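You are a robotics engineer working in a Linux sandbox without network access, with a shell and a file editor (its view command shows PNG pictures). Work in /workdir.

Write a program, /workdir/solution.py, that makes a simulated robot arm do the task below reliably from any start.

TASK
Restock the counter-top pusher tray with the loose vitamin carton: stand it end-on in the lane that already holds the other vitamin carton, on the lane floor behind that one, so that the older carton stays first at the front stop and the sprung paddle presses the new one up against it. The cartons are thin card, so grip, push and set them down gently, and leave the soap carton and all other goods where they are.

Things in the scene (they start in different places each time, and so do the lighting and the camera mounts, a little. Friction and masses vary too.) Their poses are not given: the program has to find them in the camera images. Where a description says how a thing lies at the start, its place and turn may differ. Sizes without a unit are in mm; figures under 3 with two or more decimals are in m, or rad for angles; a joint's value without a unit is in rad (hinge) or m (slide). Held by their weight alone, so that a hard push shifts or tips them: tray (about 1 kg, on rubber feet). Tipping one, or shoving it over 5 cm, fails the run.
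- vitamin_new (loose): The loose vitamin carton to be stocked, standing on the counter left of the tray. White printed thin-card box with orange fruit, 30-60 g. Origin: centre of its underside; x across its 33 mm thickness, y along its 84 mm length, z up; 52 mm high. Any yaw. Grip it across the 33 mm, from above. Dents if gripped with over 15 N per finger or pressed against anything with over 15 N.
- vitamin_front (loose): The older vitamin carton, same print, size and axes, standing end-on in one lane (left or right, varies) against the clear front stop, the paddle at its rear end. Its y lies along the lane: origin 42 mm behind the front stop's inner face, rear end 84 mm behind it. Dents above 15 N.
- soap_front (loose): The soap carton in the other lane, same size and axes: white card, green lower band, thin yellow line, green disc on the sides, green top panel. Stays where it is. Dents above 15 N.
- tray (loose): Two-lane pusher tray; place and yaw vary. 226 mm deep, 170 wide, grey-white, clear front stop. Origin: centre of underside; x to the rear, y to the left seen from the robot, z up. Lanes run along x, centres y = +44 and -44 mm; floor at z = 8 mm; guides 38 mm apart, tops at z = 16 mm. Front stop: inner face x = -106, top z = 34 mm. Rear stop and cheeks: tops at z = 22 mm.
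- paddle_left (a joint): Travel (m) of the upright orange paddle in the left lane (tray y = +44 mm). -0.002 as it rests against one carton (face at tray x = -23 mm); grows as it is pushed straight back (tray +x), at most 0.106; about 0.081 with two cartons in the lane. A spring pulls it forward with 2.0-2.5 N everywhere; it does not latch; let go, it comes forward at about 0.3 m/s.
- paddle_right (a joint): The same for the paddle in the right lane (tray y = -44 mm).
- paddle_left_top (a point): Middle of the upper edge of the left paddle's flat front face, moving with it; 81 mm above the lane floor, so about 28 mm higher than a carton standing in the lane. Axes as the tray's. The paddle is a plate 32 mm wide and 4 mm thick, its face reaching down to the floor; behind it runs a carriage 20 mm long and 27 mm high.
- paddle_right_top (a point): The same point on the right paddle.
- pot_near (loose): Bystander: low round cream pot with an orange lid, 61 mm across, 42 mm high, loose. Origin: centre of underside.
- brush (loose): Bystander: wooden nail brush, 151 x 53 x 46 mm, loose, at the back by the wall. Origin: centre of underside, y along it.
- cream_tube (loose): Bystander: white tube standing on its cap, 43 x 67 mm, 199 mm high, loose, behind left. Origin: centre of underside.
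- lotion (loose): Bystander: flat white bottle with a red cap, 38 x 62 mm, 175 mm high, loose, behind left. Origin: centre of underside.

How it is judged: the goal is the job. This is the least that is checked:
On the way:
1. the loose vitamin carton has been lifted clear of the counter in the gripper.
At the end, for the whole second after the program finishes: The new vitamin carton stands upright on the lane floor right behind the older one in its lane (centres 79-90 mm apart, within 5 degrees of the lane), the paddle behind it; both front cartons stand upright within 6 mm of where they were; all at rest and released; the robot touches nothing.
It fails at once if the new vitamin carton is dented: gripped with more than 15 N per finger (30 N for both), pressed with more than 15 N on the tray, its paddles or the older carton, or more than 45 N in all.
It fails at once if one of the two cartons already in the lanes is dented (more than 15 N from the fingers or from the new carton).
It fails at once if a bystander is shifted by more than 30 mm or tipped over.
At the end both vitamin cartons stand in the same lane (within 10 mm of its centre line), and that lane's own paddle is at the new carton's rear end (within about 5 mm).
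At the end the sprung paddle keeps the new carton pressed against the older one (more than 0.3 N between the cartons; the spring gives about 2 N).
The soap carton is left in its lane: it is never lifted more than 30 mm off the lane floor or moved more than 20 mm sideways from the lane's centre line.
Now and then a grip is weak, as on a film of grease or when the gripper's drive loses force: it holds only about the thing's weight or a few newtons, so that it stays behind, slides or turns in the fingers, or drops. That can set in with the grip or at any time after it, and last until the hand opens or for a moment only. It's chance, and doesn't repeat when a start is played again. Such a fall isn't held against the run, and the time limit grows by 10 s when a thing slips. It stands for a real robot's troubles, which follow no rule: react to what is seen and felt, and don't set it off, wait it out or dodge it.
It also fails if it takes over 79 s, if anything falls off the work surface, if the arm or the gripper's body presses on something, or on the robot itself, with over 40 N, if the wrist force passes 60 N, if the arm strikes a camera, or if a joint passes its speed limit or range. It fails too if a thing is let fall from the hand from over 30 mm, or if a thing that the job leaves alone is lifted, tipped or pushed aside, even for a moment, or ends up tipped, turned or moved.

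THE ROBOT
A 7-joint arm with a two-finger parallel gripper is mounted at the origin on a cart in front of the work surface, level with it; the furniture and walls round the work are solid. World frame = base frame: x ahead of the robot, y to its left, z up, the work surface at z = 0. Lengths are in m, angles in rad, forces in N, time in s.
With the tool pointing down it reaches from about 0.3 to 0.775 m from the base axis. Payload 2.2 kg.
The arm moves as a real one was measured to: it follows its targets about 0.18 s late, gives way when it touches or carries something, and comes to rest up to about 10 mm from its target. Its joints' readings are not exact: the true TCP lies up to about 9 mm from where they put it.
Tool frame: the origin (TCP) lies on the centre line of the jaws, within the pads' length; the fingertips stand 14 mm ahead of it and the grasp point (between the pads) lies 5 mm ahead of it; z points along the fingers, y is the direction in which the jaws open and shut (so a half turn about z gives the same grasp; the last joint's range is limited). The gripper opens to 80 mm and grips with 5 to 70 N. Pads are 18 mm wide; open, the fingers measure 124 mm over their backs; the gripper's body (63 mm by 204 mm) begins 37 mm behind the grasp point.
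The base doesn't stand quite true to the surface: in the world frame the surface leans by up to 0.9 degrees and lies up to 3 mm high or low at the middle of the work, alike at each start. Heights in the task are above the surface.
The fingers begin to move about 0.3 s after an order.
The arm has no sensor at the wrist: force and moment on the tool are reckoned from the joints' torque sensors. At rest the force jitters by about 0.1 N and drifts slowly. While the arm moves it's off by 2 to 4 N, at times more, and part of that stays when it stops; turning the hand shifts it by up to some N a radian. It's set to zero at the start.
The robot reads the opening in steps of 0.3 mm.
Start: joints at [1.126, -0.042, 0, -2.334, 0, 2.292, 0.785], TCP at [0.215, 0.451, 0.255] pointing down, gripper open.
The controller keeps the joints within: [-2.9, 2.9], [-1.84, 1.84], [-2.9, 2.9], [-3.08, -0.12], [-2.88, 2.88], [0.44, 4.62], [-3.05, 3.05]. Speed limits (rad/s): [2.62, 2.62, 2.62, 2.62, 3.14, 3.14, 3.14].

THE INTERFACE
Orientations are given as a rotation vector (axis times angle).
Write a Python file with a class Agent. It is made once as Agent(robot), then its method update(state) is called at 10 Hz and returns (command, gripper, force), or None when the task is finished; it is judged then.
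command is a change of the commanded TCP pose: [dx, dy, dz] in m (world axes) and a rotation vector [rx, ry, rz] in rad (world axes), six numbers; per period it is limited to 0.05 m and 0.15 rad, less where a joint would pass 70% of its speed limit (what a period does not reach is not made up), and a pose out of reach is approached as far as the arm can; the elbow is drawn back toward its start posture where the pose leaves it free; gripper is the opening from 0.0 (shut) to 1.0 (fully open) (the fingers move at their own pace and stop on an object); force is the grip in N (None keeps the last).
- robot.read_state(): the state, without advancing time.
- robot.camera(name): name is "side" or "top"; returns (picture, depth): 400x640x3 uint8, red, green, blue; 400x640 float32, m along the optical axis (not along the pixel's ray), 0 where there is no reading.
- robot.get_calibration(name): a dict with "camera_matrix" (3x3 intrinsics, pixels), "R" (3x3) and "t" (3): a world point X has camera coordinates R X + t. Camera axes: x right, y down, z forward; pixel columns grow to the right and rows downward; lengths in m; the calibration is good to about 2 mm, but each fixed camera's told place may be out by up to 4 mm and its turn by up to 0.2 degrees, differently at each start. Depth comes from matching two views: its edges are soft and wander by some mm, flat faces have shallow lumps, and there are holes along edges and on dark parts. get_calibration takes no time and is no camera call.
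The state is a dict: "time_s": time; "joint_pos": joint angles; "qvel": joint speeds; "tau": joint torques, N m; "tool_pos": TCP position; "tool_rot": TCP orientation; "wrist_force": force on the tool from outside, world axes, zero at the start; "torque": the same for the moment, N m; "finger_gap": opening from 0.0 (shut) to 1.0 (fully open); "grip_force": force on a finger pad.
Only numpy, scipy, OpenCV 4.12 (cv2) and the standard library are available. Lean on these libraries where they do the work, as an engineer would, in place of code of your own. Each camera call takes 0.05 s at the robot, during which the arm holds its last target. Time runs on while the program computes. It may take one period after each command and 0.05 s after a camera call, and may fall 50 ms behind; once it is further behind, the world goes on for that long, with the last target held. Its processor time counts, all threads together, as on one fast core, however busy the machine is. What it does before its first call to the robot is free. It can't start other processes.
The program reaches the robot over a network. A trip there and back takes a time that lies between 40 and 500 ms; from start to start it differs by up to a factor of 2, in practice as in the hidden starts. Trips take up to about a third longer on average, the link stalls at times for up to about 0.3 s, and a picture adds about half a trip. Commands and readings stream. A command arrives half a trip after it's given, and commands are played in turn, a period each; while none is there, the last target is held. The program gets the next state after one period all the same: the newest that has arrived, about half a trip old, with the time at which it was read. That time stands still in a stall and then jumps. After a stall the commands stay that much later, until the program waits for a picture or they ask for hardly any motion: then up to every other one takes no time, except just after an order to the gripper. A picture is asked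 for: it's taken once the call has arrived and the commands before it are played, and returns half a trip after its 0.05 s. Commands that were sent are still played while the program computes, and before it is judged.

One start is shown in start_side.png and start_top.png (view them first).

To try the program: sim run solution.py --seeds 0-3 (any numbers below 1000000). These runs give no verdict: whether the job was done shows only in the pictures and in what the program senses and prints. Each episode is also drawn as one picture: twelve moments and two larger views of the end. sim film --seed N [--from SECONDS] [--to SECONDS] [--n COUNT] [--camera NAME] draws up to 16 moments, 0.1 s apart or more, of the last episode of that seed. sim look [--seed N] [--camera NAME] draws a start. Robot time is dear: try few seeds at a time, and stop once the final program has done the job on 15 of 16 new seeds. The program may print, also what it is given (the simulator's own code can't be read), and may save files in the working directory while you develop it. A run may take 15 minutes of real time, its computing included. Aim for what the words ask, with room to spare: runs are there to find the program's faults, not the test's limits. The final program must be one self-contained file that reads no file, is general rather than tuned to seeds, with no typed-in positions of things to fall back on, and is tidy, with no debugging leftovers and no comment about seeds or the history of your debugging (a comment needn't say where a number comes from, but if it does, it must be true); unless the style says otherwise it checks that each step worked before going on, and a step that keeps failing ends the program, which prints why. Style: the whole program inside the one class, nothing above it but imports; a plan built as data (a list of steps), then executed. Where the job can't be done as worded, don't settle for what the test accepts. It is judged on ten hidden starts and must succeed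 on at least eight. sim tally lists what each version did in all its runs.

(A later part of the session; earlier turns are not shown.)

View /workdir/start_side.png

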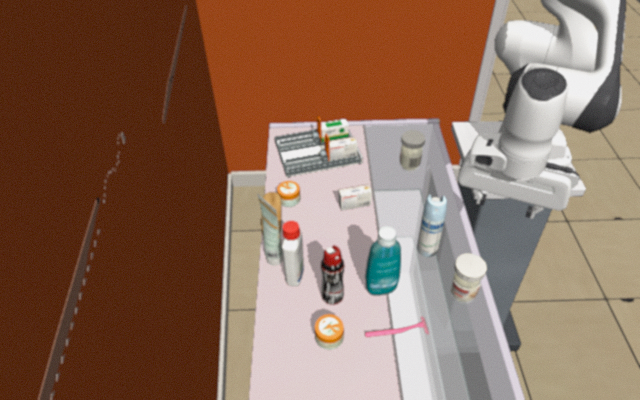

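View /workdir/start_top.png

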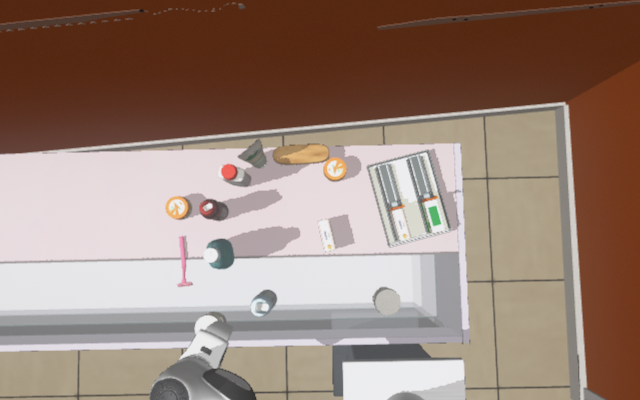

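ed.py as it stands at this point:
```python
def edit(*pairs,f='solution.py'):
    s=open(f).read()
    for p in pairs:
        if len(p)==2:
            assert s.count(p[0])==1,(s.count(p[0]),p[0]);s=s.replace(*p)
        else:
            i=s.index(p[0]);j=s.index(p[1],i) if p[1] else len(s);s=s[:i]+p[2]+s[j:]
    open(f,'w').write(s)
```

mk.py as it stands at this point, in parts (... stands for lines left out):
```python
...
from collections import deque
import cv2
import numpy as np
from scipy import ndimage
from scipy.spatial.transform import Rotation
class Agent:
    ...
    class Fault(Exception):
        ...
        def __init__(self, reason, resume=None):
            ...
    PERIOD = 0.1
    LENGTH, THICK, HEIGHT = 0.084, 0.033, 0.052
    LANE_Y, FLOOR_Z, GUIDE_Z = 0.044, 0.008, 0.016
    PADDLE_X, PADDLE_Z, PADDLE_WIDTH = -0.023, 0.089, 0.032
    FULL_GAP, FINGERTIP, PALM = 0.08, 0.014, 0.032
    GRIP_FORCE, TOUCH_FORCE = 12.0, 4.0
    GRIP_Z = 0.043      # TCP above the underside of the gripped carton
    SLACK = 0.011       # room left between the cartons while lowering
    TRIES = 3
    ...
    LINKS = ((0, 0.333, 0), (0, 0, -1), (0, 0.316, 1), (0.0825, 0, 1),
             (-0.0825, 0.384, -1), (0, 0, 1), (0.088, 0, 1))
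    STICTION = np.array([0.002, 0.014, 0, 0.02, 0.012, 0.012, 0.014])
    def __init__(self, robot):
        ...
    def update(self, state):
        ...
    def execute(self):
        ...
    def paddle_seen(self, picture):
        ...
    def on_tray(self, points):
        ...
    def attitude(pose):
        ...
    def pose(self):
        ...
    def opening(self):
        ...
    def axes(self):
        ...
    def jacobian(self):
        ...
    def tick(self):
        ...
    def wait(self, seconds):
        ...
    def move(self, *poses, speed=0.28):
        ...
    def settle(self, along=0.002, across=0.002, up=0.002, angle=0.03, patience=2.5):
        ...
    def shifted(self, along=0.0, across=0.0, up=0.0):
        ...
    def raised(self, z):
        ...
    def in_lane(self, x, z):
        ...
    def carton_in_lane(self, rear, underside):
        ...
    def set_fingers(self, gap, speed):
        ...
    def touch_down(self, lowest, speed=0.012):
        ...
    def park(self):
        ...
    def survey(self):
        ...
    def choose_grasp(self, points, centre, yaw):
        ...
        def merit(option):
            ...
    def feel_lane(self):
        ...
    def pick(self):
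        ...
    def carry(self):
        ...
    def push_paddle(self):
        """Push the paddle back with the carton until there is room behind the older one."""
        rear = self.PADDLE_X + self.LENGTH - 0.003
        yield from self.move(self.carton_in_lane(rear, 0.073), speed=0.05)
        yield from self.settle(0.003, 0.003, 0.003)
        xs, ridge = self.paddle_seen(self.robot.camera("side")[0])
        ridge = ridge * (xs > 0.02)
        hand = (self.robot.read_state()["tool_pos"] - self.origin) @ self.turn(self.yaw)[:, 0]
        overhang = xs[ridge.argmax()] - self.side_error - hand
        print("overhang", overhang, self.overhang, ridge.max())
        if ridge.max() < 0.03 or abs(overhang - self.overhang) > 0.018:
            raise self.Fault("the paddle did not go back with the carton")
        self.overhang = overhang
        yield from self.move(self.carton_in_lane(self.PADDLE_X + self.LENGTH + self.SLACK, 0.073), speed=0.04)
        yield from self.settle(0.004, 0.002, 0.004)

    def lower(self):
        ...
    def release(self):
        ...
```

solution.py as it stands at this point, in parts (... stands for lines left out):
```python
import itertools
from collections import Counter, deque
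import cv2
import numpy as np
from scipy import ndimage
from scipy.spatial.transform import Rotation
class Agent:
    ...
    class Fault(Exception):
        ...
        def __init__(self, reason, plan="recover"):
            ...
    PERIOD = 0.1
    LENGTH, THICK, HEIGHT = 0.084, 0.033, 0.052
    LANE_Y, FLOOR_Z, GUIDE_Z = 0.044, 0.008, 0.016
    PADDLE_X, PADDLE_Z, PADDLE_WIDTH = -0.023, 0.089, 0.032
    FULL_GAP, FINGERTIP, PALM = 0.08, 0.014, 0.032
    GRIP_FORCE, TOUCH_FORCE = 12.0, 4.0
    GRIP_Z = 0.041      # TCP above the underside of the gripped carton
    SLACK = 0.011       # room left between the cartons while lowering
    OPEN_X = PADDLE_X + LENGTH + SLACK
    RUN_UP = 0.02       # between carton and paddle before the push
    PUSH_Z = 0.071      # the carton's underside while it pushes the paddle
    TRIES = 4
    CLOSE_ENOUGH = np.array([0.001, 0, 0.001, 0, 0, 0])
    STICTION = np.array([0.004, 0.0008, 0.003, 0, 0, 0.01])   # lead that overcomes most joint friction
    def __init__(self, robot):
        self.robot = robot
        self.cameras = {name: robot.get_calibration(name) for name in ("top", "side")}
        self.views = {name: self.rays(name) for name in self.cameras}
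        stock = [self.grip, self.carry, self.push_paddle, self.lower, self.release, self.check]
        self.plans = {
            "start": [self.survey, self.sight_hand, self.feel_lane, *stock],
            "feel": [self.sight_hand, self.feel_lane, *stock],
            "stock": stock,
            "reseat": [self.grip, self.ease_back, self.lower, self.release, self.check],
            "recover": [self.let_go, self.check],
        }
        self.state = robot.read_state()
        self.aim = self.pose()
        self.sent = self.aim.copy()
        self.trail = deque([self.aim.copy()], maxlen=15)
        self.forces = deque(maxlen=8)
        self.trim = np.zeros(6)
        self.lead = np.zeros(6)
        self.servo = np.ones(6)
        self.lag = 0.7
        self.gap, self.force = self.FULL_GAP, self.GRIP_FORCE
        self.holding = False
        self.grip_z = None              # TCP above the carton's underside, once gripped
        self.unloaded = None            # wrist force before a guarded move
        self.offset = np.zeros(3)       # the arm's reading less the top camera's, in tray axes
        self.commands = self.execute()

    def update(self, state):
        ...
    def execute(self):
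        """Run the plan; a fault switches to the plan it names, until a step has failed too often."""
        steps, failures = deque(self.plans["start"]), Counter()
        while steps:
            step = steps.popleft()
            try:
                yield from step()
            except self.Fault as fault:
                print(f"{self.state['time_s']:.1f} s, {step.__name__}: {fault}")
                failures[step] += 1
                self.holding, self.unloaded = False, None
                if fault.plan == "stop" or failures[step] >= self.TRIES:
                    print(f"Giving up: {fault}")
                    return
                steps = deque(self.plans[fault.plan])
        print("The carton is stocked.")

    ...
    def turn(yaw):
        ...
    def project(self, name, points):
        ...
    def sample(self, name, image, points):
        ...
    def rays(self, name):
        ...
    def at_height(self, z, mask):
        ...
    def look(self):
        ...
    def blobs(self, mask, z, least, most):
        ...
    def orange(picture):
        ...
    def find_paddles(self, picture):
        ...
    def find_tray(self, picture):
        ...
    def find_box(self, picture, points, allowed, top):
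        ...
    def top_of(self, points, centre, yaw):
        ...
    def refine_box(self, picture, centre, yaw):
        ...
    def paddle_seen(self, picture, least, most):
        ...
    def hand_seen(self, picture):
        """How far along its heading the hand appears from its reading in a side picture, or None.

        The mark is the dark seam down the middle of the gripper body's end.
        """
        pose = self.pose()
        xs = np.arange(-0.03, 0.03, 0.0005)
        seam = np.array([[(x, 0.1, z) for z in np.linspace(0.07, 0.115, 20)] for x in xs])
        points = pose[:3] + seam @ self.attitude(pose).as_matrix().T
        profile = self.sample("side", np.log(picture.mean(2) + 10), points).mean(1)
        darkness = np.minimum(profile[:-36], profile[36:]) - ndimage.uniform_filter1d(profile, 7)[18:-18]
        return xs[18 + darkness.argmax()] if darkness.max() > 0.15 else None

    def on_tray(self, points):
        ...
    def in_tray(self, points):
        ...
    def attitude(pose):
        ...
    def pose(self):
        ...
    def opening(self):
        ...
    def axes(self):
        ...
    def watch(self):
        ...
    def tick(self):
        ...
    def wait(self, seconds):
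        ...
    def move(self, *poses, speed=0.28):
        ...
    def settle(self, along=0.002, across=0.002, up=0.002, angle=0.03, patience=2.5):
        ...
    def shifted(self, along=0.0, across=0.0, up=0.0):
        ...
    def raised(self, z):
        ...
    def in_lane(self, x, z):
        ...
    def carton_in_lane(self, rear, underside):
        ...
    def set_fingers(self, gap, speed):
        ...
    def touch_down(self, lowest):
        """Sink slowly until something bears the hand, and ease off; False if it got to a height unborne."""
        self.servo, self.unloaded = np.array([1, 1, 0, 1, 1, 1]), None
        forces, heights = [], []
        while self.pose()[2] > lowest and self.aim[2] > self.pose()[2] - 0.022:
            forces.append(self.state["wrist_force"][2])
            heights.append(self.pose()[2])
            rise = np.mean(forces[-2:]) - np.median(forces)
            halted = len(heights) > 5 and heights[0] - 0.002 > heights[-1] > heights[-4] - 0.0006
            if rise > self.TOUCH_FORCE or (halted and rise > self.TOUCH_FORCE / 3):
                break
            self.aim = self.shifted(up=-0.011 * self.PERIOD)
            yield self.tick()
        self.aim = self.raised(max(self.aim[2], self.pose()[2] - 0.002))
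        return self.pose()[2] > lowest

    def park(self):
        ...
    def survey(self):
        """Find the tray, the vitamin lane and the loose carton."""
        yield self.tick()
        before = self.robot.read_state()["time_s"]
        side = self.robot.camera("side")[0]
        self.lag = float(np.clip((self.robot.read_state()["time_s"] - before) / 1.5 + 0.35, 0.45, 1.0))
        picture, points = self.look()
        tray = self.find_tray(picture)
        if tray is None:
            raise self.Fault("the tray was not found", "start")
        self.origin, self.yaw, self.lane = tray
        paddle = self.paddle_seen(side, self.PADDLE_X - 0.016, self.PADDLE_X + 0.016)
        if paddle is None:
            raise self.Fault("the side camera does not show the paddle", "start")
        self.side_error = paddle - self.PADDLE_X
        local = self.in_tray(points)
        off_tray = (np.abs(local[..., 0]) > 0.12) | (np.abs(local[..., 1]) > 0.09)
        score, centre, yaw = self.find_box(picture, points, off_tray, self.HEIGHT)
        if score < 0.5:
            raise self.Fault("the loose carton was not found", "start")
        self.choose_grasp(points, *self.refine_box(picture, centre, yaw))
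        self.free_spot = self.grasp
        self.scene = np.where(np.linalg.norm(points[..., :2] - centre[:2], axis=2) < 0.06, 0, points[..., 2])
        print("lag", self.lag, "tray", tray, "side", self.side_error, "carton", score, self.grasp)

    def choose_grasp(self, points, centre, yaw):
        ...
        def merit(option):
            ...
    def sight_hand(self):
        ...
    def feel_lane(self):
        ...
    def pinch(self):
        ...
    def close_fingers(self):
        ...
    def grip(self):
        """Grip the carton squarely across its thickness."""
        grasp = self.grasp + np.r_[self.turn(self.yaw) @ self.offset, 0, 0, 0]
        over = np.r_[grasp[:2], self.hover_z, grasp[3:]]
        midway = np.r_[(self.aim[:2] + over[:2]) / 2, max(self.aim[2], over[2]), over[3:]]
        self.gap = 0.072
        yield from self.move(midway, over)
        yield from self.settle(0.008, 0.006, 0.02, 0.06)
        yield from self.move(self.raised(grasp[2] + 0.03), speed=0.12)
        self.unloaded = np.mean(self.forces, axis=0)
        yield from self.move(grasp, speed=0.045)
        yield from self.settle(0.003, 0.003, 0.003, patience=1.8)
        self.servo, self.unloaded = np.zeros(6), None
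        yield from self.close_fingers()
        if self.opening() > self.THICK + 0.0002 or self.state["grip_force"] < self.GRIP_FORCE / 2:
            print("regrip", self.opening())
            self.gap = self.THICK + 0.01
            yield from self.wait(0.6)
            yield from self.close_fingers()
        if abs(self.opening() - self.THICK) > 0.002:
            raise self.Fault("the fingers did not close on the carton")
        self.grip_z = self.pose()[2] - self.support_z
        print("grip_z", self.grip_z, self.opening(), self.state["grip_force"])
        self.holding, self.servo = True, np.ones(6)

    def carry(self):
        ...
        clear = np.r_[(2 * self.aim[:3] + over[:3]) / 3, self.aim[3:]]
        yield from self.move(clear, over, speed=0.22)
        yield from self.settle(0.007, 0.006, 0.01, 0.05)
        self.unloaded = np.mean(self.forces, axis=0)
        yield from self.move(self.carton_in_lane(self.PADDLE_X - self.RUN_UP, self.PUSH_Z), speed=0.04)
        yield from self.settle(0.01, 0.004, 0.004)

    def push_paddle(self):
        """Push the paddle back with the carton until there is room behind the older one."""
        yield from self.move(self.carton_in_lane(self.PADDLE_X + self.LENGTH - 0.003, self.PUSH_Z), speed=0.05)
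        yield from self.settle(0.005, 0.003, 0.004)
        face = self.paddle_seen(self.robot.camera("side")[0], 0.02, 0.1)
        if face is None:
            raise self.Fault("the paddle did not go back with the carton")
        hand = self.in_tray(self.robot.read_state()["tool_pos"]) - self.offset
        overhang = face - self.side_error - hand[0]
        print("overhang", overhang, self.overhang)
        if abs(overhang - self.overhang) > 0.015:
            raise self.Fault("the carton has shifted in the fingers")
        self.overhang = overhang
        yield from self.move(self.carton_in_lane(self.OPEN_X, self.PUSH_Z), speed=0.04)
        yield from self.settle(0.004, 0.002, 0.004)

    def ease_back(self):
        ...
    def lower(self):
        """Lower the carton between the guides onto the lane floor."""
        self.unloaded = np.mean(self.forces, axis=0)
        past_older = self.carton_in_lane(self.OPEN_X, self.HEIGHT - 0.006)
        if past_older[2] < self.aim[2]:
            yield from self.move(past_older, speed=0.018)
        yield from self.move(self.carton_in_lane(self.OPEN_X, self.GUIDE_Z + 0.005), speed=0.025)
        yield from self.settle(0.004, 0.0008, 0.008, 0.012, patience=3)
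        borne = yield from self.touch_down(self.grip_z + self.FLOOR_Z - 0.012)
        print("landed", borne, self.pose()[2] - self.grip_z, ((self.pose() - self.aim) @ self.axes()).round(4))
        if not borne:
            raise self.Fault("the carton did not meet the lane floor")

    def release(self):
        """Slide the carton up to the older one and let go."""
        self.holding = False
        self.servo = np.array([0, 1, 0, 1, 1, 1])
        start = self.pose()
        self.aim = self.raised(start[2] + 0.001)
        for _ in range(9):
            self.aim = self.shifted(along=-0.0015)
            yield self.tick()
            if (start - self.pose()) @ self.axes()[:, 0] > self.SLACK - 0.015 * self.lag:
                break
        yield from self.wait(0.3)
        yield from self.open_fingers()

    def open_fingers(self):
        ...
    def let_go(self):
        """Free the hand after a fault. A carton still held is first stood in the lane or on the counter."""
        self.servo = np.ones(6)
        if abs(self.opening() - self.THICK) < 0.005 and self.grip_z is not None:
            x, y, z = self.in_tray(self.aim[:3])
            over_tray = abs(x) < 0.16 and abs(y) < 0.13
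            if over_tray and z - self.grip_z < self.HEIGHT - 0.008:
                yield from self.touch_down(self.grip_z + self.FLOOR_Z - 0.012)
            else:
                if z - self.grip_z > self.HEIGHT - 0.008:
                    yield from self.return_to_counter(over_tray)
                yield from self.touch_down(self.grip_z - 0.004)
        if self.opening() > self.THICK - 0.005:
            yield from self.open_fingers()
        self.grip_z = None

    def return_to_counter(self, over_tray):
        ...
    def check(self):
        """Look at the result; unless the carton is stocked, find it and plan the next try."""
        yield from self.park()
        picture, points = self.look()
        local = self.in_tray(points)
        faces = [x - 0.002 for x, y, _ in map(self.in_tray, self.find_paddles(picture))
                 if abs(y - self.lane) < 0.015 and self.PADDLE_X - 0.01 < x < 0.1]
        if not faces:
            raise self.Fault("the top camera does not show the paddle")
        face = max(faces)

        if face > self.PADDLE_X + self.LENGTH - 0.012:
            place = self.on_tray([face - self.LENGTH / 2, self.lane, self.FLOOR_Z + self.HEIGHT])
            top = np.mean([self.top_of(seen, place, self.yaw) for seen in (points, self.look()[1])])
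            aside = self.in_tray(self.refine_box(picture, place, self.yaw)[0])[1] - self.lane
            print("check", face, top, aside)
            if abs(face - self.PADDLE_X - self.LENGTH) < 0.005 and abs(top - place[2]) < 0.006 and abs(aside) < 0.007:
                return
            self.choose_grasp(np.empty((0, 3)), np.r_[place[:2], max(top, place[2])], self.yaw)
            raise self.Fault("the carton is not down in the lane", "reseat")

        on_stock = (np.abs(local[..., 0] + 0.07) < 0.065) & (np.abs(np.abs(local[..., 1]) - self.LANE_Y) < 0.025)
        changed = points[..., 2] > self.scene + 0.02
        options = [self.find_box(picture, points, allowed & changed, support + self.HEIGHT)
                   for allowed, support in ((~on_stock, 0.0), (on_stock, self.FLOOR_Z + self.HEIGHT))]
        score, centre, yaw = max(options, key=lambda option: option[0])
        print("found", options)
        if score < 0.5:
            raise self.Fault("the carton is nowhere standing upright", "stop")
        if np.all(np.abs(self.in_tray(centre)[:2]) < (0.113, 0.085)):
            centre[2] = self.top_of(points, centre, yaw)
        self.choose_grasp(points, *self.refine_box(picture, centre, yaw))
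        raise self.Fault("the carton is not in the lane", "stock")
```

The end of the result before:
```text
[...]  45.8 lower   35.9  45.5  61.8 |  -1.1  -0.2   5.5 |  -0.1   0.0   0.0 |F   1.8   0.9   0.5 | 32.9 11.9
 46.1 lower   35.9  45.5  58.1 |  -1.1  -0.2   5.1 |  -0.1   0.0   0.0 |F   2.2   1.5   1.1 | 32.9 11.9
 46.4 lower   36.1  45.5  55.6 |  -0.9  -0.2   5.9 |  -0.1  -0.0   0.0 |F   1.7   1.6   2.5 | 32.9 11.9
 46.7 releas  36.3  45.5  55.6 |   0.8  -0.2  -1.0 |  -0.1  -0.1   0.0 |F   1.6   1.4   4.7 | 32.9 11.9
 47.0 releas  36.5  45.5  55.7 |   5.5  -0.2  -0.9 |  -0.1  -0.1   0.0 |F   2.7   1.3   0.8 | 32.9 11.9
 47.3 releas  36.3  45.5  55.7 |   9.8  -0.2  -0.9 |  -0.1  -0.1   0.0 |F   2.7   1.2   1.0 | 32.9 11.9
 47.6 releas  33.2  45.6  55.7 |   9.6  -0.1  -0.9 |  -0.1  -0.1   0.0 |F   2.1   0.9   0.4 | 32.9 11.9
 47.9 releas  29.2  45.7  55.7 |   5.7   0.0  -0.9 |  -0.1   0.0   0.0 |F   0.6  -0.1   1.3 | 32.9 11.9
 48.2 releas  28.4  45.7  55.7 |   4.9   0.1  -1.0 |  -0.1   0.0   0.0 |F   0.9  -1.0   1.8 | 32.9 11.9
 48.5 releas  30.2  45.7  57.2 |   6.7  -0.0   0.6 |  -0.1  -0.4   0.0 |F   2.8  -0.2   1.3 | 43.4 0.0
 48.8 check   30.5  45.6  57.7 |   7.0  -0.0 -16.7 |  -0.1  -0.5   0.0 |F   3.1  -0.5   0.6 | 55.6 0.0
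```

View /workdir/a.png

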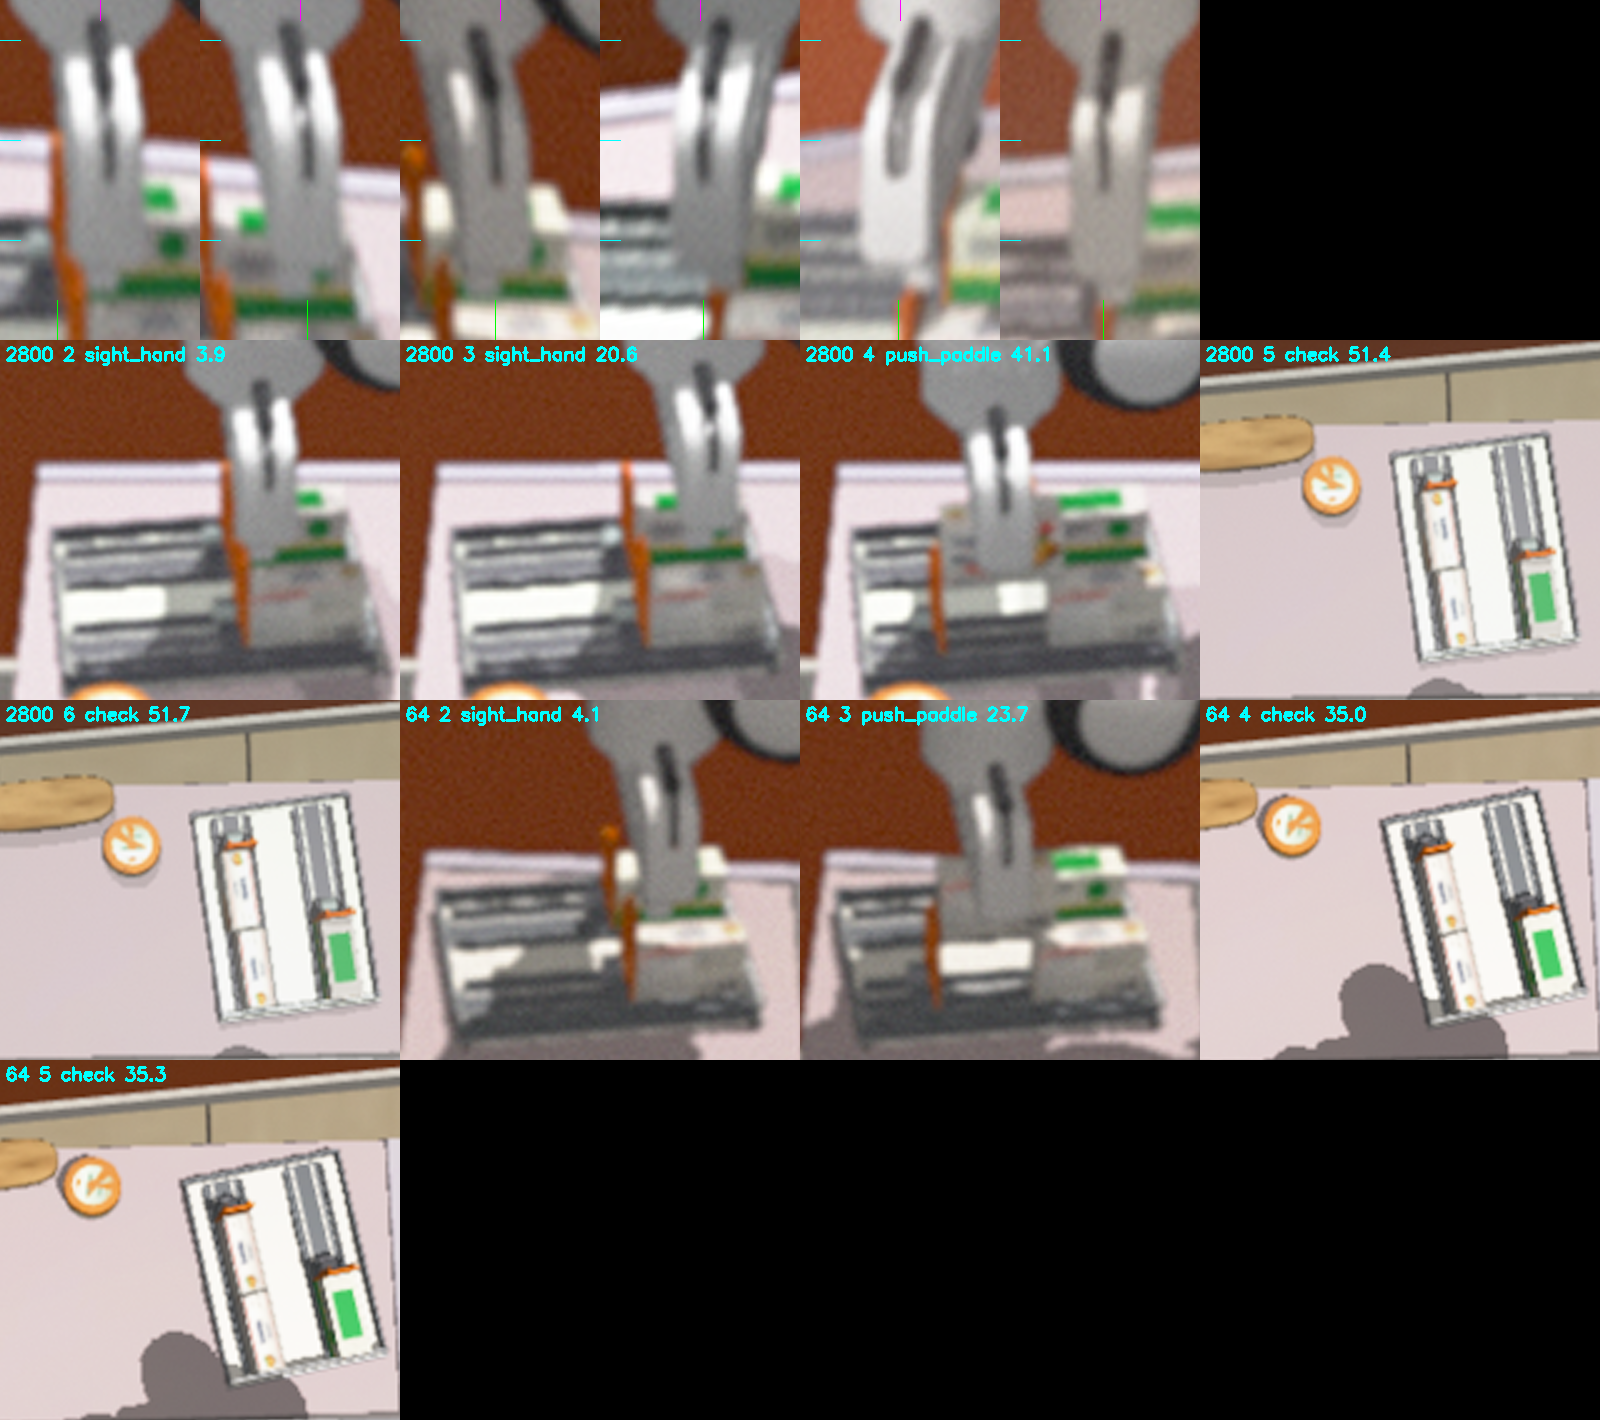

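```bash
cd /workdir; python3 - <<'E'
from ed import edit
import re
edit(
("np.arange(-0.03, 0.03, 0.0005)","np.arange(-0.025, 0.025, 0.0005)"),
('self.sample("side", np.log(picture.mean(2) + 10), points).mean(1)','self.sample("side", np.log(picture.max(2) + 10.0), points).mean(1)'),
("self.PADDLE_X - 0.016, self.PADDLE_X + 0.016","self.PADDLE_X - 0.022, self.PADDLE_X + 0.022"),
("abs(overhang - self.overhang) > 0.015","abs(overhang - self.overhang) > 0.018"),
("TRIES = 4","TRIES = 3"),
('''                    print(f"Giving up: {fault}")
''','''                    yield from self.let_go()
                    print(f"Giving up: {fault}")
'''),
("        forces, heights = [], []\n","        self.aim = self.raised(max(self.aim[2], self.pose()[2] - 0.002))",'''        readings = {}
        while self.pose()[2] > lowest and self.aim[2] > self.pose()[2] - 0.022:
            readings[self.state["time_s"]] = (self.state["wrist_force"][2], self.pose()[2])
            forces, heights = np.array(list(readings.values())).T
            rise = np.mean(forces[-2:]) - np.median(forces)
            halted = len(heights) > 5 and heights[0] - 0.002 > heights[-1] > heights[-4] - 0.0006
            if rise > self.TOUCH_FORCE or (halted and rise > self.TOUCH_FORCE / 3):
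                break
            self.aim = self.shifted(up=-0.011 * self.PERIOD)
            yield self.tick()
'''),
("        yield from self.move(self.carton_in_lane(self.OPEN_X, self.GUIDE_Z + 0.005), speed=0.025)\n","    def release",'''        centre = self.offset[1]
        for shift in (0, -0.0045, 0.0045, 0):
            self.offset[1], self.servo = centre + shift, np.ones(6)
            yield from self.move(self.carton_in_lane(self.OPEN_X, self.GUIDE_Z + 0.005), speed=0.025)
            yield from self.settle(0.004, 0.0008, 0.008, 0.012)
            if not (yield from self.touch_down(self.grip_z + self.LOWEST_Z)):
                raise self.Fault("the carton did not meet the lane floor")
            underside = self.pose()[2] - self.grip_z
            self.floor_felt = underside < self.FLOOR_Z + 0.002
            if self.floor_felt:
                return
            print(f"The carton landed {1000 * (underside - self.FLOOR_Z):.0f} mm above the lane floor.")

'''),
('"""Lower the carton between the guides onto the lane floor."""','"""Lower the carton onto the lane floor; if it lands on a guide, try a little to either side."""'),
("self.touch_down(self.grip_z + self.FLOOR_Z - 0.012)","self.touch_down(self.grip_z + self.LOWEST_Z)"),
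("self.touch_down(self.grip_z - 0.004)","self.touch_down(self.grip_z + self.LOWEST_Z)"),
("    TRIES = 3\n","    LOWEST_Z = -0.004   # setting down ends with the underside reckoned here, borne or not\n    TRIES = 3\n"),
("        self.holding, self.servo = True, np.ones(6)\n","        self.holding, self.floor_felt, self.servo = True, False, np.ones(6)\n"),
("        self.holding = False\n        self.grip_z = None ","        self.holding = self.floor_felt = False\n        self.grip_z = None "),
("            if abs(face - self.PADDLE_X - self.LENGTH) < 0.005 and","                return\n            self.choose",'''            low = abs(top - place[2]) < (0.007 if self.floor_felt else 0.0035)
            if low and abs(aside) < 0.008 and abs(face - self.PADDLE_X - self.LENGTH) < 0.005:
                print(f"Seen: paddle at x = {1000 * face:.0f} mm, the new carton's top at z = {1000 * top:.0f} mm.")
'''),
)
s=open('solution.py').read()
s=re.sub(r'\n *print\("(lag|grasp option|pinch|regrip|grip_z|overhang|check|found)".*','',s)
open('solution.py','w').write(s)
E
cat solution.py; cat > t2.py <<'E'
import pickle,glob,numpy as np
from solution import Agent
for f in glob.glob('d/r*.pkl'):
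    o=pickle.load(open(f,'rb'));a=Agent.__new__(Agent);a.cameras=o['cal'];r=[]
    for p in o['pics'][2:]:
        if p['tag'] in('sight_hand','push_paddle') and 'side' in p: a.state=p['st'];x=a.hand_seen(p['side'][0]);r.append(x and round(float(x*1e3),1))
    print(f,r)
E
python3 t2.py
```

```text
import itertools
from collections import Counter, deque

import cv2
import numpy as np
from scipy import ndimage
from scipy.spatial.transform import Rotation


class Agent:
    """Restocks the pusher tray.

    The lane is narrower than the arm and cameras are exact, so its centre is first felt by
    pinching the paddle. The carton is then picked up, pushes the paddle back over the older
    carton, and is lowered into the gap.

    A pose is (x, y, z, roll, pitch, yaw) of the TCP, with the angles zero for a hand that
    points down and shuts along y. Steps are generators that yield one command per period.
    """

    class Fault(Exception):
        """A step did not work; `plan` names the plan to go on with."""

        def __init__(self, reason, plan="recover"):
            super().__init__(reason)
            self.plan = plan

    PERIOD = 0.1
    LENGTH, THICK, HEIGHT = 0.084, 0.033, 0.052
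    LANE_Y, FLOOR_Z, GUIDE_Z = 0.044, 0.008, 0.016
    PADDLE_X, PADDLE_Z, PADDLE_WIDTH = -0.023, 0.089, 0.032
    FULL_GAP, FINGERTIP, PALM = 0.08, 0.014, 0.032
    GRIP_FORCE, TOUCH_FORCE = 12.0, 4.0
    GRIP_Z = 0.041      # TCP above the underside of the gripped carton
    SLACK = 0.011       # room left between the cartons while lowering
    OPEN_X = PADDLE_X + LENGTH + SLACK
    RUN_UP = 0.02       # between carton and paddle before the push
    PUSH_Z = 0.071      # the carton's underside while it pushes the paddle
    LOWEST_Z = -0.004   # setting down ends with the underside reckoned here, borne or not
    TRIES = 3
    CLOSE_ENOUGH = np.array([0.001, 0, 0.001, 0, 0, 0])
    STICTION = np.array([0.004, 0.0008, 0.003, 0, 0, 0.01])   # lead that overcomes most joint friction

    def __init__(self, robot):
        self.robot = robot
        self.cameras = {name: robot.get_calibration(name) for name in ("top", "side")}
        self.views = {name: self.rays(name) for name in self.cameras}
        stock = [self.grip, self.carry, self.push_paddle, self.lower, self.release, self.check]
        self.plans = {
            "start": [self.survey, self.sight_hand, self.feel_lane, *stock],
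            "feel": [self.sight_hand, self.feel_lane, *stock],
            "stock": stock,
            "reseat": [self.grip, self.ease_back, self.lower, self.release, self.check],
            "recover": [self.let_go, self.check],
        }
        self.state = robot.read_state()
        self.aim = self.pose()
        self.sent = self.aim.copy()
        self.trail = deque([self.aim.copy()], maxlen=15)
        self.forces = deque(maxlen=8)
        self.trim = np.zeros(6)
        self.lead = np.zeros(6)
        self.servo = np.ones(6)
        self.lag = 0.7
        self.gap, self.force = self.FULL_GAP, self.GRIP_FORCE
        self.holding = self.floor_felt = False
        self.grip_z = None              # TCP above the carton's underside, once gripped
        self.unloaded = None            # wrist force before a guarded move
        self.offset = np.zeros(3)       # the arm's reading less the top camera's, in tray axes
        self.commands = self.execute()

    def update(self, state):
        self.state = state
        command = next(self.commands, None)
        return None if command is None else (command, self.gap / self.FULL_GAP, self.force)

    def execute(self):
        """Run the plan; a fault switches to the plan it names, until a step has failed too often."""
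        steps, failures = deque(self.plans["start"]), Counter()
        while steps:
            step = steps.popleft()
            try:
                yield from step()
            except self.Fault as fault:
                print(f"{self.state['time_s']:.1f} s, {step.__name__}: {fault}")
                failures[step] += 1
                self.holding, self.unloaded = False, None
                if fault.plan == "stop" or failures[step] >= self.TRIES:
                    yield from self.let_go()
                    print(f"Giving up: {fault}")
                    return
                steps = deque(self.plans[fault.plan])
        print("The carton is stocked.")

    # ------------------------------------------------------------ geometry

    @staticmethod
    def turn(yaw):
        """Matrix of a turn about the vertical."""
        return Rotation.from_euler("z", yaw).as_matrix()

    def project(self, name, points):
        """Pixels (column, row) of world points."""
        cal = self.cameras[name]
        p = (points @ cal["R"].T + cal["t"]) @ cal["camera_matrix"].T
        return p[..., :2] / p[..., 2:]

    def sample(self, name, image, points):
        """Values of a one-channel image at world points."""
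        uv = self.project(name, points)
        return ndimage.map_coordinates(image, [uv[..., 1], uv[..., 0]], order=1)

    def rays(self, name):
        """A camera's place, and each pixel's ray per unit of depth."""
        cal = self.cameras[name]
        v, u = np.mgrid[:400, :640]
        pixels = np.dstack([u, v, np.ones_like(u)])
        return -cal["R"].T @ cal["t"], pixels @ (np.linalg.inv(cal["camera_matrix"]).T @ cal["R"])

    def at_height(self, z, mask):
        """Where the top camera's rays through masked pixels meet a height."""
        eye, rays = self.views["top"]
        return eye + rays[mask] * (z - eye[2]) / rays[mask][:, 2:]

    # ---------------------------------------------------------- perception

    def look(self):
        """Top picture, and its points with z as height above the counter."""
        picture, depth = self.robot.camera("top")
        valid = (depth > 0).astype(np.float32)
        weight = cv2.blur(valid, (3, 3))
        depth = cv2.blur(depth, (3, 3)) / np.maximum(weight, 1e-3)
        eye, rays = self.views["top"]
        points = eye + rays * depth[..., None]
        near = (np.abs(points[..., 2]) < 0.025) & (np.hypot(points[..., 0], points[..., 1]) < 0.8)
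        counter = points[near & (points[..., 0] > 0.3)][::5]
        design = np.c_[counter[:, :2], np.ones(len(counter))]
        plane = np.array([0, 0, np.median(counter[:, 2])])
        for band in (0.008, 0.005, 0.004):
            inliers = np.abs(design @ plane - counter[:, 2]) < band
            plane = np.linalg.lstsq(design[inliers], counter[inliers, 2], rcond=None)[0]
        points[..., 2] -= points[..., :2] @ plane[:2] + plane[2]
        points[weight < 0.1] = (0, 0, -1)
        return picture.astype(np.float32), points

    def blobs(self, mask, z, least, most):
        """Centres, taken at a height, of the top picture's patches of a given pixel count."""
        count, labels, stats, _ = cv2.connectedComponentsWithStats(mask.astype(np.uint8))
        return [self.at_height(z, labels == i).mean(0) for i in range(1, count)
                if least <= stats[i, cv2.CC_STAT_AREA] <= most]

    @staticmethod
    def orange(picture):
        red, green, blue = np.moveaxis(picture, -1, 0)
        return (red - blue > 0.5 * red) & (red - green > 0.2 * red) & (red > 85)

    def find_paddles(self, picture):
        return self.blobs(self.orange(picture), self.PADDLE_Z - 0.009, 10, 80)

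    def find_tray(self, picture):
        """Tray origin, yaw and the vitamin lane's y, from the paddles and the soap's green top."""
        red, green, blue = np.moveaxis(picture, -1, 0)
        panels = self.blobs((green > 1.3 * red) & (green > 1.25 * blue) & (green > 60),
                            self.FLOOR_Z + self.HEIGHT, 70, 260)
        fits = []
        for (left, right), soap in itertools.product(
                itertools.permutations(self.find_paddles(picture), 2), panels):
            across = left - right
            yaw = np.arctan2(-across[0], across[1])
            origin = (left + right) / 2 * [1, 1, 0] - self.turn(yaw)[:, 0] * (self.PADDLE_X + 0.002)
            x, y, _ = (soap - origin) @ self.turn(yaw)
            misfit = np.linalg.norm([np.linalg.norm(across) - 2 * self.LANE_Y,
                                     x - self.PADDLE_X + self.LENGTH / 2, abs(y) - self.LANE_Y])
            fits.append((misfit, origin, yaw, -np.sign(y) * self.LANE_Y))
        if not fits or min(fit[0] for fit in fits) > 0.015:
            return None
        _, origin, yaw, lane = min(fits, key=lambda fit: fit[0])

        # Each lane floor shows two bright lines beside a grey strip: align to them.
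        grey = np.log(picture.mean(2) + 10)
        lines = np.array([[(x, centre + side * y, self.FLOOR_Z) for x in np.arange(0.015, 0.1, 0.003)
                           for centre in (self.LANE_Y, -self.LANE_Y) for side in (1, -1)]
                          for y in (0.0115, 0.0065, 0.0165)])
        pivot = np.array([self.PADDLE_X, 0, 0])
        anchor = origin + self.turn(yaw) @ pivot
        shifts = np.outer(np.arange(-0.007, 0.0071, 0.0005), self.turn(yaw)[:, 1])
        yaws = yaw + np.radians(np.arange(-3, 3.1, 0.2))
        contrast = np.array([
            self.sample("top", grey, anchor + shifts[:, None, None] + (lines - pivot) @ self.turn(a).T)
            .mean(2) @ [2, -1, -1] for a in yaws])
        i, j = np.unravel_index(contrast.argmax(), contrast.shape)
        return anchor + shifts[j] - self.turn(yaws[i]) @ pivot, yaws[i], lane

    def find_box(self, picture, points, allowed, top):
        """Best match for a carton's white top at a height among the allowed pixels: score, centre, yaw."""
        cell = 0.002
        x, y = np.meshgrid(np.arange(0.3, 0.78, cell), np.arange(-0.35, 0.6, cell), indexing="ij")
        grid = np.dstack([x, y, np.full_like(x, top)])
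        height = points[..., 2]
        level = (np.abs(height - top) < 0.014) & allowed & (picture[..., 2] > 0.7 * picture[..., 0])
        level, raised = (self.sample("top", m.astype(np.float32), grid) for m in (level, height > top - 0.014))
        offsets = np.moveaxis(np.mgrid[-28:29, -28:29], 0, -1) * cell
        best = (-np.inf,)
        for yaw in np.radians(np.arange(-90, 90, 6)):
            outside = (np.abs(offsets @ self.turn(yaw)[:2, :2]) - (self.LENGTH / 2, self.THICK / 2)).max(2)
            inner, ring = outside < -0.001, (outside > 0.001) & (outside < 0.009)
            score = cv2.filter2D(level, -1, inner / inner.sum()) - cv2.filter2D(raised, -1, ring / ring.sum())
            if score.max() > best[0]:
                best = (score.max(), grid.reshape(-1, 3)[score.argmax()], yaw)
        return best

    def top_of(self, points, centre, yaw):
        """Measured height of the top of a carton at a place."""
        local = np.abs((points - centre) @ self.turn(yaw))
        patch = (local[..., 0] < 0.033) & (local[..., 1] < 0.01)
        return np.percentile(points[patch, 2], 60) if patch.any() else 0.0

    def refine_box(self, picture, centre, yaw):
        """Fit the outline of a standing carton's bright top to the picture."""
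        bright = np.log(picture[..., 0] + 10)
        edges = [((t * self.LENGTH, s * self.THICK / 2, 0), (0, s, 0))
                 for s in (1, -1) for t in np.linspace(-0.45, 0.45, 14)]
        edges += [((s * self.LENGTH / 2, t * self.THICK, 0), (s, 0, 0))
                  for s in (1, -1) for t in np.linspace(-0.35, 0.35, 6)]
        outline, normals = np.moveaxis(np.array(edges), 1, 0)
        probes = np.array([outline - 0.002 * normals, outline + 0.002 * normals])
        steps = np.arange(-0.009, 0.0091, 0.0015)
        centres = centre + np.array([(a, b, 0) for a in steps for b in steps])
        yaws = yaw + np.radians(np.arange(-12, 12.1, 1.5))
        values = np.array([self.sample("top", bright, centres[:, None, None] + probes @ self.turn(a).T) for a in yaws])
        contrast = np.tanh((values[:, :, 0] - values[:, :, 1]) / 0.15).mean(2)
        i, j = np.unravel_index(contrast.argmax(), contrast.shape)
        return centres[j], yaws[i]

    def paddle_seen(self, picture, least, most):
        """Tray x, within a range, of the vitamin lane's paddle face in a side picture, or None."""
        red, blue = picture[..., 0].astype(np.float32), picture[..., 2].astype(np.float32)
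        orange = np.clip((red - blue) / (red + 20), 0, 0.7)
        plate = np.array([(0.002, self.lane + y, z) for y in np.linspace(-0.004, 0.016, 5)
                          for z in np.linspace(0.025, 0.07, 12)])
        xs = np.arange(-0.06, 0.11, 0.001)
        profile = self.sample("side", orange, self.on_tray(plate + xs[:, None, None] * [1, 0, 0])).mean(1)
        ridge = -ndimage.gaussian_filter1d(profile, 3.5, order=2) * 3.5 ** 2 * ((xs > least) & (xs < most))
        return xs[ridge.argmax()] if ridge.max() > 0.03 else None

    def hand_seen(self, picture):
        """How far along its heading the hand appears from its reading in a side picture, or None.

        The mark is the dark seam down the middle of the gripper body's end.
        """
        pose = self.pose()
        xs = np.arange(-0.025, 0.025, 0.0005)
        seam = np.array([[(x, 0.1, z) for z in np.linspace(0.07, 0.115, 20)] for x in xs])
        points = pose[:3] + seam @ self.attitude(pose).as_matrix().T
        profile = self.sample("side", np.log(picture.max(2) + 10.0), points).mean(1)
        darkness = np.minimum(profile[:-36], profile[36:]) - ndimage.uniform_filter1d(profile, 7)[18:-18]
        return xs[18 + darkness.argmax()] if darkness.max() > 0.15 else None

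    def on_tray(self, points):
        """World coordinates of points given in the tray's frame."""
        return self.origin + np.asarray(points) @ self.turn(self.yaw).T

    def in_tray(self, points):
        """Tray coordinates of world points."""
        return (points - self.origin) @ self.turn(self.yaw)

    # -------------------------------------------------------------- motion

    @staticmethod
    def attitude(pose):
        """The hand's rotation away from pointing straight down."""
        return Rotation.from_euler("xyz", pose[3:])

    def pose(self):
        """The pose as the joints read it."""
        hand = Rotation.from_rotvec(self.state["tool_rot"]) * Rotation.from_euler("x", np.pi)
        return np.r_[self.state["tool_pos"], hand.as_euler("xyz")]

    def opening(self):
        return self.state["finger_gap"] * self.FULL_GAP

    def axes(self):
        """Turns a pose difference from the hand's heading (along, across, up) to world axes."""
        frame = np.eye(6)
        frame[:3, :3] = self.turn(self.aim[5])
        return frame

    def watch(self):
        """Raise a fault if the held carton slips or, in a guarded move, meets resistance."""
        if self.holding and self.opening() < self.THICK - 0.005:
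            raise self.Fault("the carton slipped out of the fingers")
        if self.holding and self.state["grip_force"] < self.GRIP_FORCE / 2:
            raise self.Fault("the grip went weak")
        if self.unloaded is not None:
            load = self.state["wrist_force"] - self.unloaded
            if load[2] > 5.5 or np.linalg.norm(load) > 10:
                self.aim = np.r_[self.pose()[:3], self.aim[3:]]
                raise self.Fault("something is in the way")

    def tick(self):
        """One period's command: the aim, trimmed by the lasting error and led through joint friction."""
< truncated lines 302-396 >
...from self.settle(0.05, 0.05, 0.05, 0.2)

    # --------------------------------------------------------------- steps

    def survey(self):
        """Find the tray, the vitamin lane and the loose carton."""
        yield self.tick()
        before = self.robot.read_state()["time_s"]
        side = self.robot.camera("side")[0]
        self.lag = float(np.clip((self.robot.read_state()["time_s"] - before) / 1.5 + 0.35, 0.45, 1.0))
        picture, points = self.look()
        tray = self.find_tray(picture)
        if tray is None:
            raise self.Fault("the tray was not found", "start")
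        self.origin, self.yaw, self.lane = tray
        paddle = self.paddle_seen(side, self.PADDLE_X - 0.022, self.PADDLE_X + 0.022)
        if paddle is None:
            raise self.Fault("the side camera does not show the paddle", "start")
        self.side_error = paddle - self.PADDLE_X
        local = self.in_tray(points)
        off_tray = (np.abs(local[..., 0]) > 0.12) | (np.abs(local[..., 1]) > 0.09)
        score, centre, yaw = self.find_box(picture, points, off_tray, self.HEIGHT)
        if score < 0.5:
            raise self.Fault("the loose carton was not found", "start")
        self.choose_grasp(points, *self.refine_box(picture, centre, yaw))
        self.free_spot = self.grasp
        self.scene = np.where(np.linalg.norm(points[..., :2] - centre[:2], axis=2) < 0.06, 0, points[..., 2])

    def choose_grasp(self, points, centre, yaw):
        """Plan the grasp on a standing carton, off centre only as far as its neighbours require."""
        yaw = (yaw - self.yaw + np.pi / 2) % np.pi - np.pi / 2 + self.yaw
        paddles = self.on_tray([(self.PADDLE_X, side * y, self.PADDLE_Z) for side in (1, -1) for y in (0.028, 0.06)])
        points = np.vstack([points[points[..., 2] > 0.02], paddles])
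        local = (points - centre * [1, 1, 0]) @ self.turn(yaw)
        own = (np.abs(local[:, 0]) < self.LENGTH / 2 + 0.015) & (np.abs(local[:, 1]) < self.THICK / 2 + 0.015)
        local = local[~own & (np.hypot(local[:, 0], local[:, 1]) < 0.15)]
        z = centre[2] - self.HEIGHT + self.GRIP_Z
        parts = [(local[local[:, 2] > z + self.PALM - 0.01, :2], (0.03, 0.102)),
                 (local[local[:, 2] > z - self.FINGERTIP - 0.008, :2], (0.012, 0.058))]

        def merit(option):
            along, across, twist = option
            room = min(np.linalg.norm(np.maximum(np.abs((near - (along, across)) @ self.turn(twist)[:2, :2]) - half, 0),
                                      axis=1).min(initial=0.014) for near, half in parts)
            return room - 0.3 * abs(along) - 0.5 * abs(across) - 0.02 * abs(twist)

        along, across, twist = max(itertools.product((0, -0.006, 0.006), (0, -0.004, 0.004, -0.008, 0.008),
                                                     (0, -0.08, 0.08, -0.16, 0.16)), key=merit)
        self.grasp = np.r_[centre[:2] + self.turn(yaw)[:2, :2] @ (along, across), z, 0, 0, yaw + twist]
        self.hover_z = np.clip(local[:, 2].max(initial=0) - self.PALM + 0.025, max(0.13, z + 0.06), 0.21)
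        self.support_z = centre[2] - self.HEIGHT
        self.overhang = self.LENGTH / 2 - along

    def sight_hand(self):
        """Go over the paddle and see how far along the lane the hand really is."""
        over = self.in_lane(self.PADDLE_X, self.PADDLE_Z + 0.045)
        midway = (self.aim + 2 * over) / 3
        midway[2] = self.aim[2]
        self.gap = 0.07
        yield from self.move(midway, over)
        yield from self.settle(0.008, 0.008, 0.01)
        picture = self.robot.camera("side")[0]
        self.state = self.robot.read_state()
        seen = self.hand_seen(picture)
        if seen is None:
            raise self.Fault("the side camera does not show the hand", "feel")
        self.offset[0] = self.side_error - seen

    def feel_lane(self):
        """Pinch the paddle's edges lightly: the hand, giving way, ends on the lane's centre line."""
        z = self.PADDLE_Z - 0.018 + self.FINGERTIP
        for shift in (0.002, 0.01, -0.006):
            yield from self.move(self.in_lane(self.PADDLE_X + shift, z), speed=0.07)
            yield from self.settle(0.003, 0.003, 0.004)
            width, pads = yield from self.pinch()
            if abs(width - self.PADDLE_WIDTH) < 0.0015:
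                self.offset[1] = pads[1] - self.lane
                yield from self.move(self.raised(z + 0.05), speed=0.12)
                return
        yield from self.move(self.raised(z + 0.05), speed=0.12)
        raise self.Fault("the fingers did not close on the paddle", "feel")

    def pinch(self):
        """Shut the fingers slowly, following their push, and reopen: the width met and the pads' place in the tray."""
        self.force, self.servo = 5.0, np.zeros(6)
        start, aim, across = self.pose(), self.aim, self.axes()[:, 1]
        self.gap, shut = 0.058, 0
        for _ in range(45):
            self.gap = max(self.gap - 0.0016, self.PADDLE_WIDTH - 0.006)
            self.aim = aim + 0.8 * across * ((self.pose() - start) @ across)
            yield self.tick()
            shut = shut + 1 if self.opening() < self.PADDLE_WIDTH + 0.0012 else 0
            if shut == 4:
                break
        width, pose = self.opening(), self.pose()
        self.gap = 0.072
        yield from self.wait(0.5)
        self.force, self.servo = self.GRIP_FORCE, np.ones(6)
        return width, self.in_tray(pose[:3] - self.attitude(pose).apply([0, 0, 0.005]))

    def close_fingers(self):
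        """Shut the fingers gently and wait for the grip to build."""
        yield from self.set_fingers(self.THICK - 0.012, 0.05)
        self.gap = 0.0
        for _ in range(12):
            yield self.tick()
            if self.state["grip_force"] > 0.7 * self.GRIP_FORCE and self.opening() < self.THICK + 0.0015:
                break
        yield self.tick()

    def grip(self):
        """Grip the carton squarely across its thickness."""
        grasp = self.grasp + np.r_[self.turn(self.yaw) @ self.offset, 0, 0, 0]
        over = np.r_[grasp[:2], self.hover_z, grasp[3:]]
        midway = np.r_[(self.aim[:2] + over[:2]) / 2, max(self.aim[2], over[2]), over[3:]]
        self.gap = 0.072
        yield from self.move(midway, over)
        yield from self.settle(0.008, 0.006, 0.02, 0.06)
        yield from self.move(self.raised(grasp[2] + 0.03), speed=0.12)
        self.unloaded = np.mean(self.forces, axis=0)
        yield from self.move(grasp, speed=0.045)
        yield from self.settle(0.003, 0.003, 0.003, patience=1.8)
        self.servo, self.unloaded = np.zeros(6), None
        yield from self.close_fingers()
        if self.opening() > self.THICK + 0.0002 or self.state["grip_force"] < self.GRIP_FORCE / 2:
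            self.gap = self.THICK + 0.01
            yield from self.wait(0.6)
            yield from self.close_fingers()
        if abs(self.opening() - self.THICK) > 0.002:
            raise self.Fault("the fingers did not close on the carton")
        self.grip_z = self.pose()[2] - self.support_z
        self.holding, self.floor_felt, self.servo = True, False, np.ones(6)

    def carry(self):
        """Bring the carton over the older one, its rear end ahead of the paddle and below its top."""
        over = self.carton_in_lane(self.PADDLE_X - self.RUN_UP, self.PADDLE_Z + 0.015)
        yield from self.move(self.raised(over[2]), speed=0.1)
        clear = np.r_[(2 * self.aim[:3] + over[:3]) / 3, self.aim[3:]]
        yield from self.move(clear, over, speed=0.22)
        yield from self.settle(0.007, 0.006, 0.01, 0.05)
        self.unloaded = np.mean(self.forces, axis=0)
        yield from self.move(self.carton_in_lane(self.PADDLE_X - self.RUN_UP, self.PUSH_Z), speed=0.04)
        yield from self.settle(0.01, 0.004, 0.004)

    def push_paddle(self):
        """Push the paddle back with the carton until there is room behind the older one."""
        yield from self.move(self.carton_in_lane(self.PADDLE_X + self.LENGTH - 0.003, self.PUSH_Z), speed=0.05)
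        yield from self.settle(0.005, 0.003, 0.004)
        face = self.paddle_seen(self.robot.camera("side")[0], 0.02, 0.1)
        if face is None:
            raise self.Fault("the paddle did not go back with the carton")
        hand = self.in_tray(self.robot.read_state()["tool_pos"]) - self.offset
        overhang = face - self.side_error - hand[0]
        if abs(overhang - self.overhang) > 0.018:
            raise self.Fault("the carton has shifted in the fingers")
        self.overhang = overhang
        yield from self.move(self.carton_in_lane(self.OPEN_X, self.PUSH_Z), speed=0.04)
        yield from self.settle(0.004, 0.002, 0.004)

    def ease_back(self):
        """Draw a badly seated carton off the older one and above the guides."""
        yield from self.move(self.shifted(along=self.SLACK), speed=0.03)
        yield from self.move(self.carton_in_lane(self.OPEN_X, self.GUIDE_Z + 0.015), speed=0.03)

    def lower(self):
        """Lower the carton onto the lane floor; if it lands on a guide, try a little to either side."""
        self.unloaded = np.mean(self.forces, axis=0)
        past_older = self.carton_in_lane(self.OPEN_X, self.HEIGHT - 0.006)
        if past_older[2] < self.aim[2]:
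            yield from self.move(past_older, speed=0.018)
        centre = self.offset[1]
        for shift in (0, -0.0045, 0.0045, 0):
            self.offset[1], self.servo = centre + shift, np.ones(6)
            yield from self.move(self.carton_in_lane(self.OPEN_X, self.GUIDE_Z + 0.005), speed=0.025)
            yield from self.settle(0.004, 0.0008, 0.008, 0.012)
            if not (yield from self.touch_down(self.grip_z + self.LOWEST_Z)):
                raise self.Fault("the carton did not meet the lane floor")
            underside = self.pose()[2] - self.grip_z
            self.floor_felt = underside < self.FLOOR_Z + 0.002
            if self.floor_felt:
                return
            print(f"The carton landed {1000 * (underside - self.FLOOR_Z):.0f} mm above the lane floor.")

    def release(self):
        """Slide the carton up to the older one and let go."""
        self.holding = False
        self.servo = np.array([0, 1, 0, 1, 1, 1])
        start = self.pose()
        self.aim = self.raised(start[2] + 0.001)
        for _ in range(9):
            self.aim = self.shifted(along=-0.0015)
            yield self.tick()
            if (start - self.pose()) @ self.axes()[:, 0] > self.SLACK - 0.015 * self.lag:
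                break
        yield from self.wait(0.3)
        yield from self.open_fingers()

    def open_fingers(self):
        self.servo = np.zeros(6)
        self.gap = max(self.gap, self.opening())
        yield from self.set_fingers(max(self.gap, 0.056), 0.05)
        for _ in range(10):
            if self.opening() > 0.042:
                break
            yield self.tick()

    def let_go(self):
        """Free the hand after a fault. A carton still held is first stood in the lane or on the counter."""
        self.servo = np.ones(6)
        if abs(self.opening() - self.THICK) < 0.005 and self.grip_z is not None:
            x, y, z = self.in_tray(self.aim[:3])
            over_tray = abs(x) < 0.16 and abs(y) < 0.13
            if over_tray and z - self.grip_z < self.HEIGHT - 0.008:
                yield from self.touch_down(self.grip_z + self.LOWEST_Z)
            else:
                if z - self.grip_z > self.HEIGHT - 0.008:
                    yield from self.return_to_counter(over_tray)
                yield from self.touch_down(self.grip_z + self.LOWEST_Z)
        if self.opening() > self.THICK - 0.005:
            yield from self.open_fingers()
        self.grip_z = None

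    def return_to_counter(self, over_tray):
        """Bring the held carton to just above the place where it first stood."""
        if over_tray and self.aim[2] < self.grip_z + self.PADDLE_Z:
            ahead = self.carton_in_lane(self.PADDLE_X - self.RUN_UP, self.PUSH_Z + 0.006)
            yield from self.move(self.raised(ahead[2]), ahead, speed=0.07)
        over = np.r_[self.free_spot[:2], self.grip_z + 0.125, self.free_spot[3:]]
        if np.linalg.norm(over[:2] - self.aim[:2]) > 0.03:
            midway = np.r_[(self.aim[:2] + over[:2]) / 2, over[2:]]
            yield from self.move(self.raised(over[2]), midway, over, speed=0.22)
        yield from self.move(self.raised(self.grip_z + 0.028), speed=0.1)
        yield from self.settle(0.006, 0.006, 0.005)

    def check(self):
        """Look at the result; unless the carton is stocked, find it and plan the next try."""
        yield from self.park()
        picture, points = self.look()
        local = self.in_tray(points)
        faces = [x - 0.002 for x, y, _ in map(self.in_tray, self.find_paddles(picture))
                 if abs(y - self.lane) < 0.015 and self.PADDLE_X - 0.01 < x < 0.1]
        if not faces:
            raise self.Fault("the top camera does not show the paddle")
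        face = max(faces)

        if face > self.PADDLE_X + self.LENGTH - 0.012:
            place = self.on_tray([face - self.LENGTH / 2, self.lane, self.FLOOR_Z + self.HEIGHT])
            top = np.mean([self.top_of(seen, place, self.yaw) for seen in (points, self.look()[1])])
            aside = self.in_tray(self.refine_box(picture, place, self.yaw)[0])[1] - self.lane
            low = abs(top - place[2]) < (0.007 if self.floor_felt else 0.0035)
            if low and abs(aside) < 0.008 and abs(face - self.PADDLE_X - self.LENGTH) < 0.005:
                print(f"Seen: paddle at x = {1000 * face:.0f} mm, the new carton's top at z = {1000 * top:.0f} mm.")
                return
            self.choose_grasp(np.empty((0, 3)), np.r_[place[:2], max(top, place[2])], self.yaw)
            raise self.Fault("the carton is not down in the lane", "reseat")

        on_stock = (np.abs(local[..., 0] + 0.07) < 0.065) & (np.abs(np.abs(local[..., 1]) - self.LANE_Y) < 0.025)
        changed = points[..., 2] > self.scene + 0.02
        options = [self.find_box(picture, points, allowed & changed, support + self.HEIGHT)
                   for allowed, support in ((~on_stock, 0.0), (on_stock, self.FLOOR_Z + self.HEIGHT))]
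        score, centre, yaw = max(options, key=lambda option: option[0])
        if score < 0.5:
            raise self.Fault("the carton is nowhere standing upright", "stop")
        if np.all(np.abs(self.in_tray(centre)[:2]) < (0.113, 0.085)):
            centre[2] = self.top_of(points, centre, yaw)
        self.choose_grasp(points, *self.refine_box(picture, centre, yaw))
        raise self.Fault("the carton is not in the lane", "stock")
d/r784.pkl []
d/r6224.pkl [-1.5]
d/r2800.pkl [-4.0, -3.5, -4.0]
d/r7600.pkl []
d/r9120.pkl [5.5]
d/r2112.pkl [-2.5]
d/r2880.pkl [-3.5]
d/r736.pkl [-1.0]
d/r4464.pkl [-2.5]
d/r64.pkl [2.5, 2.0]
d/r2816.pkl [1.0, 2.0, 1.5]
d/r4640.pkl [-1.5, -1.5]
d/r4624.pkl [-2.0, -2.0]
d/r7232.pkl [1.0]
```

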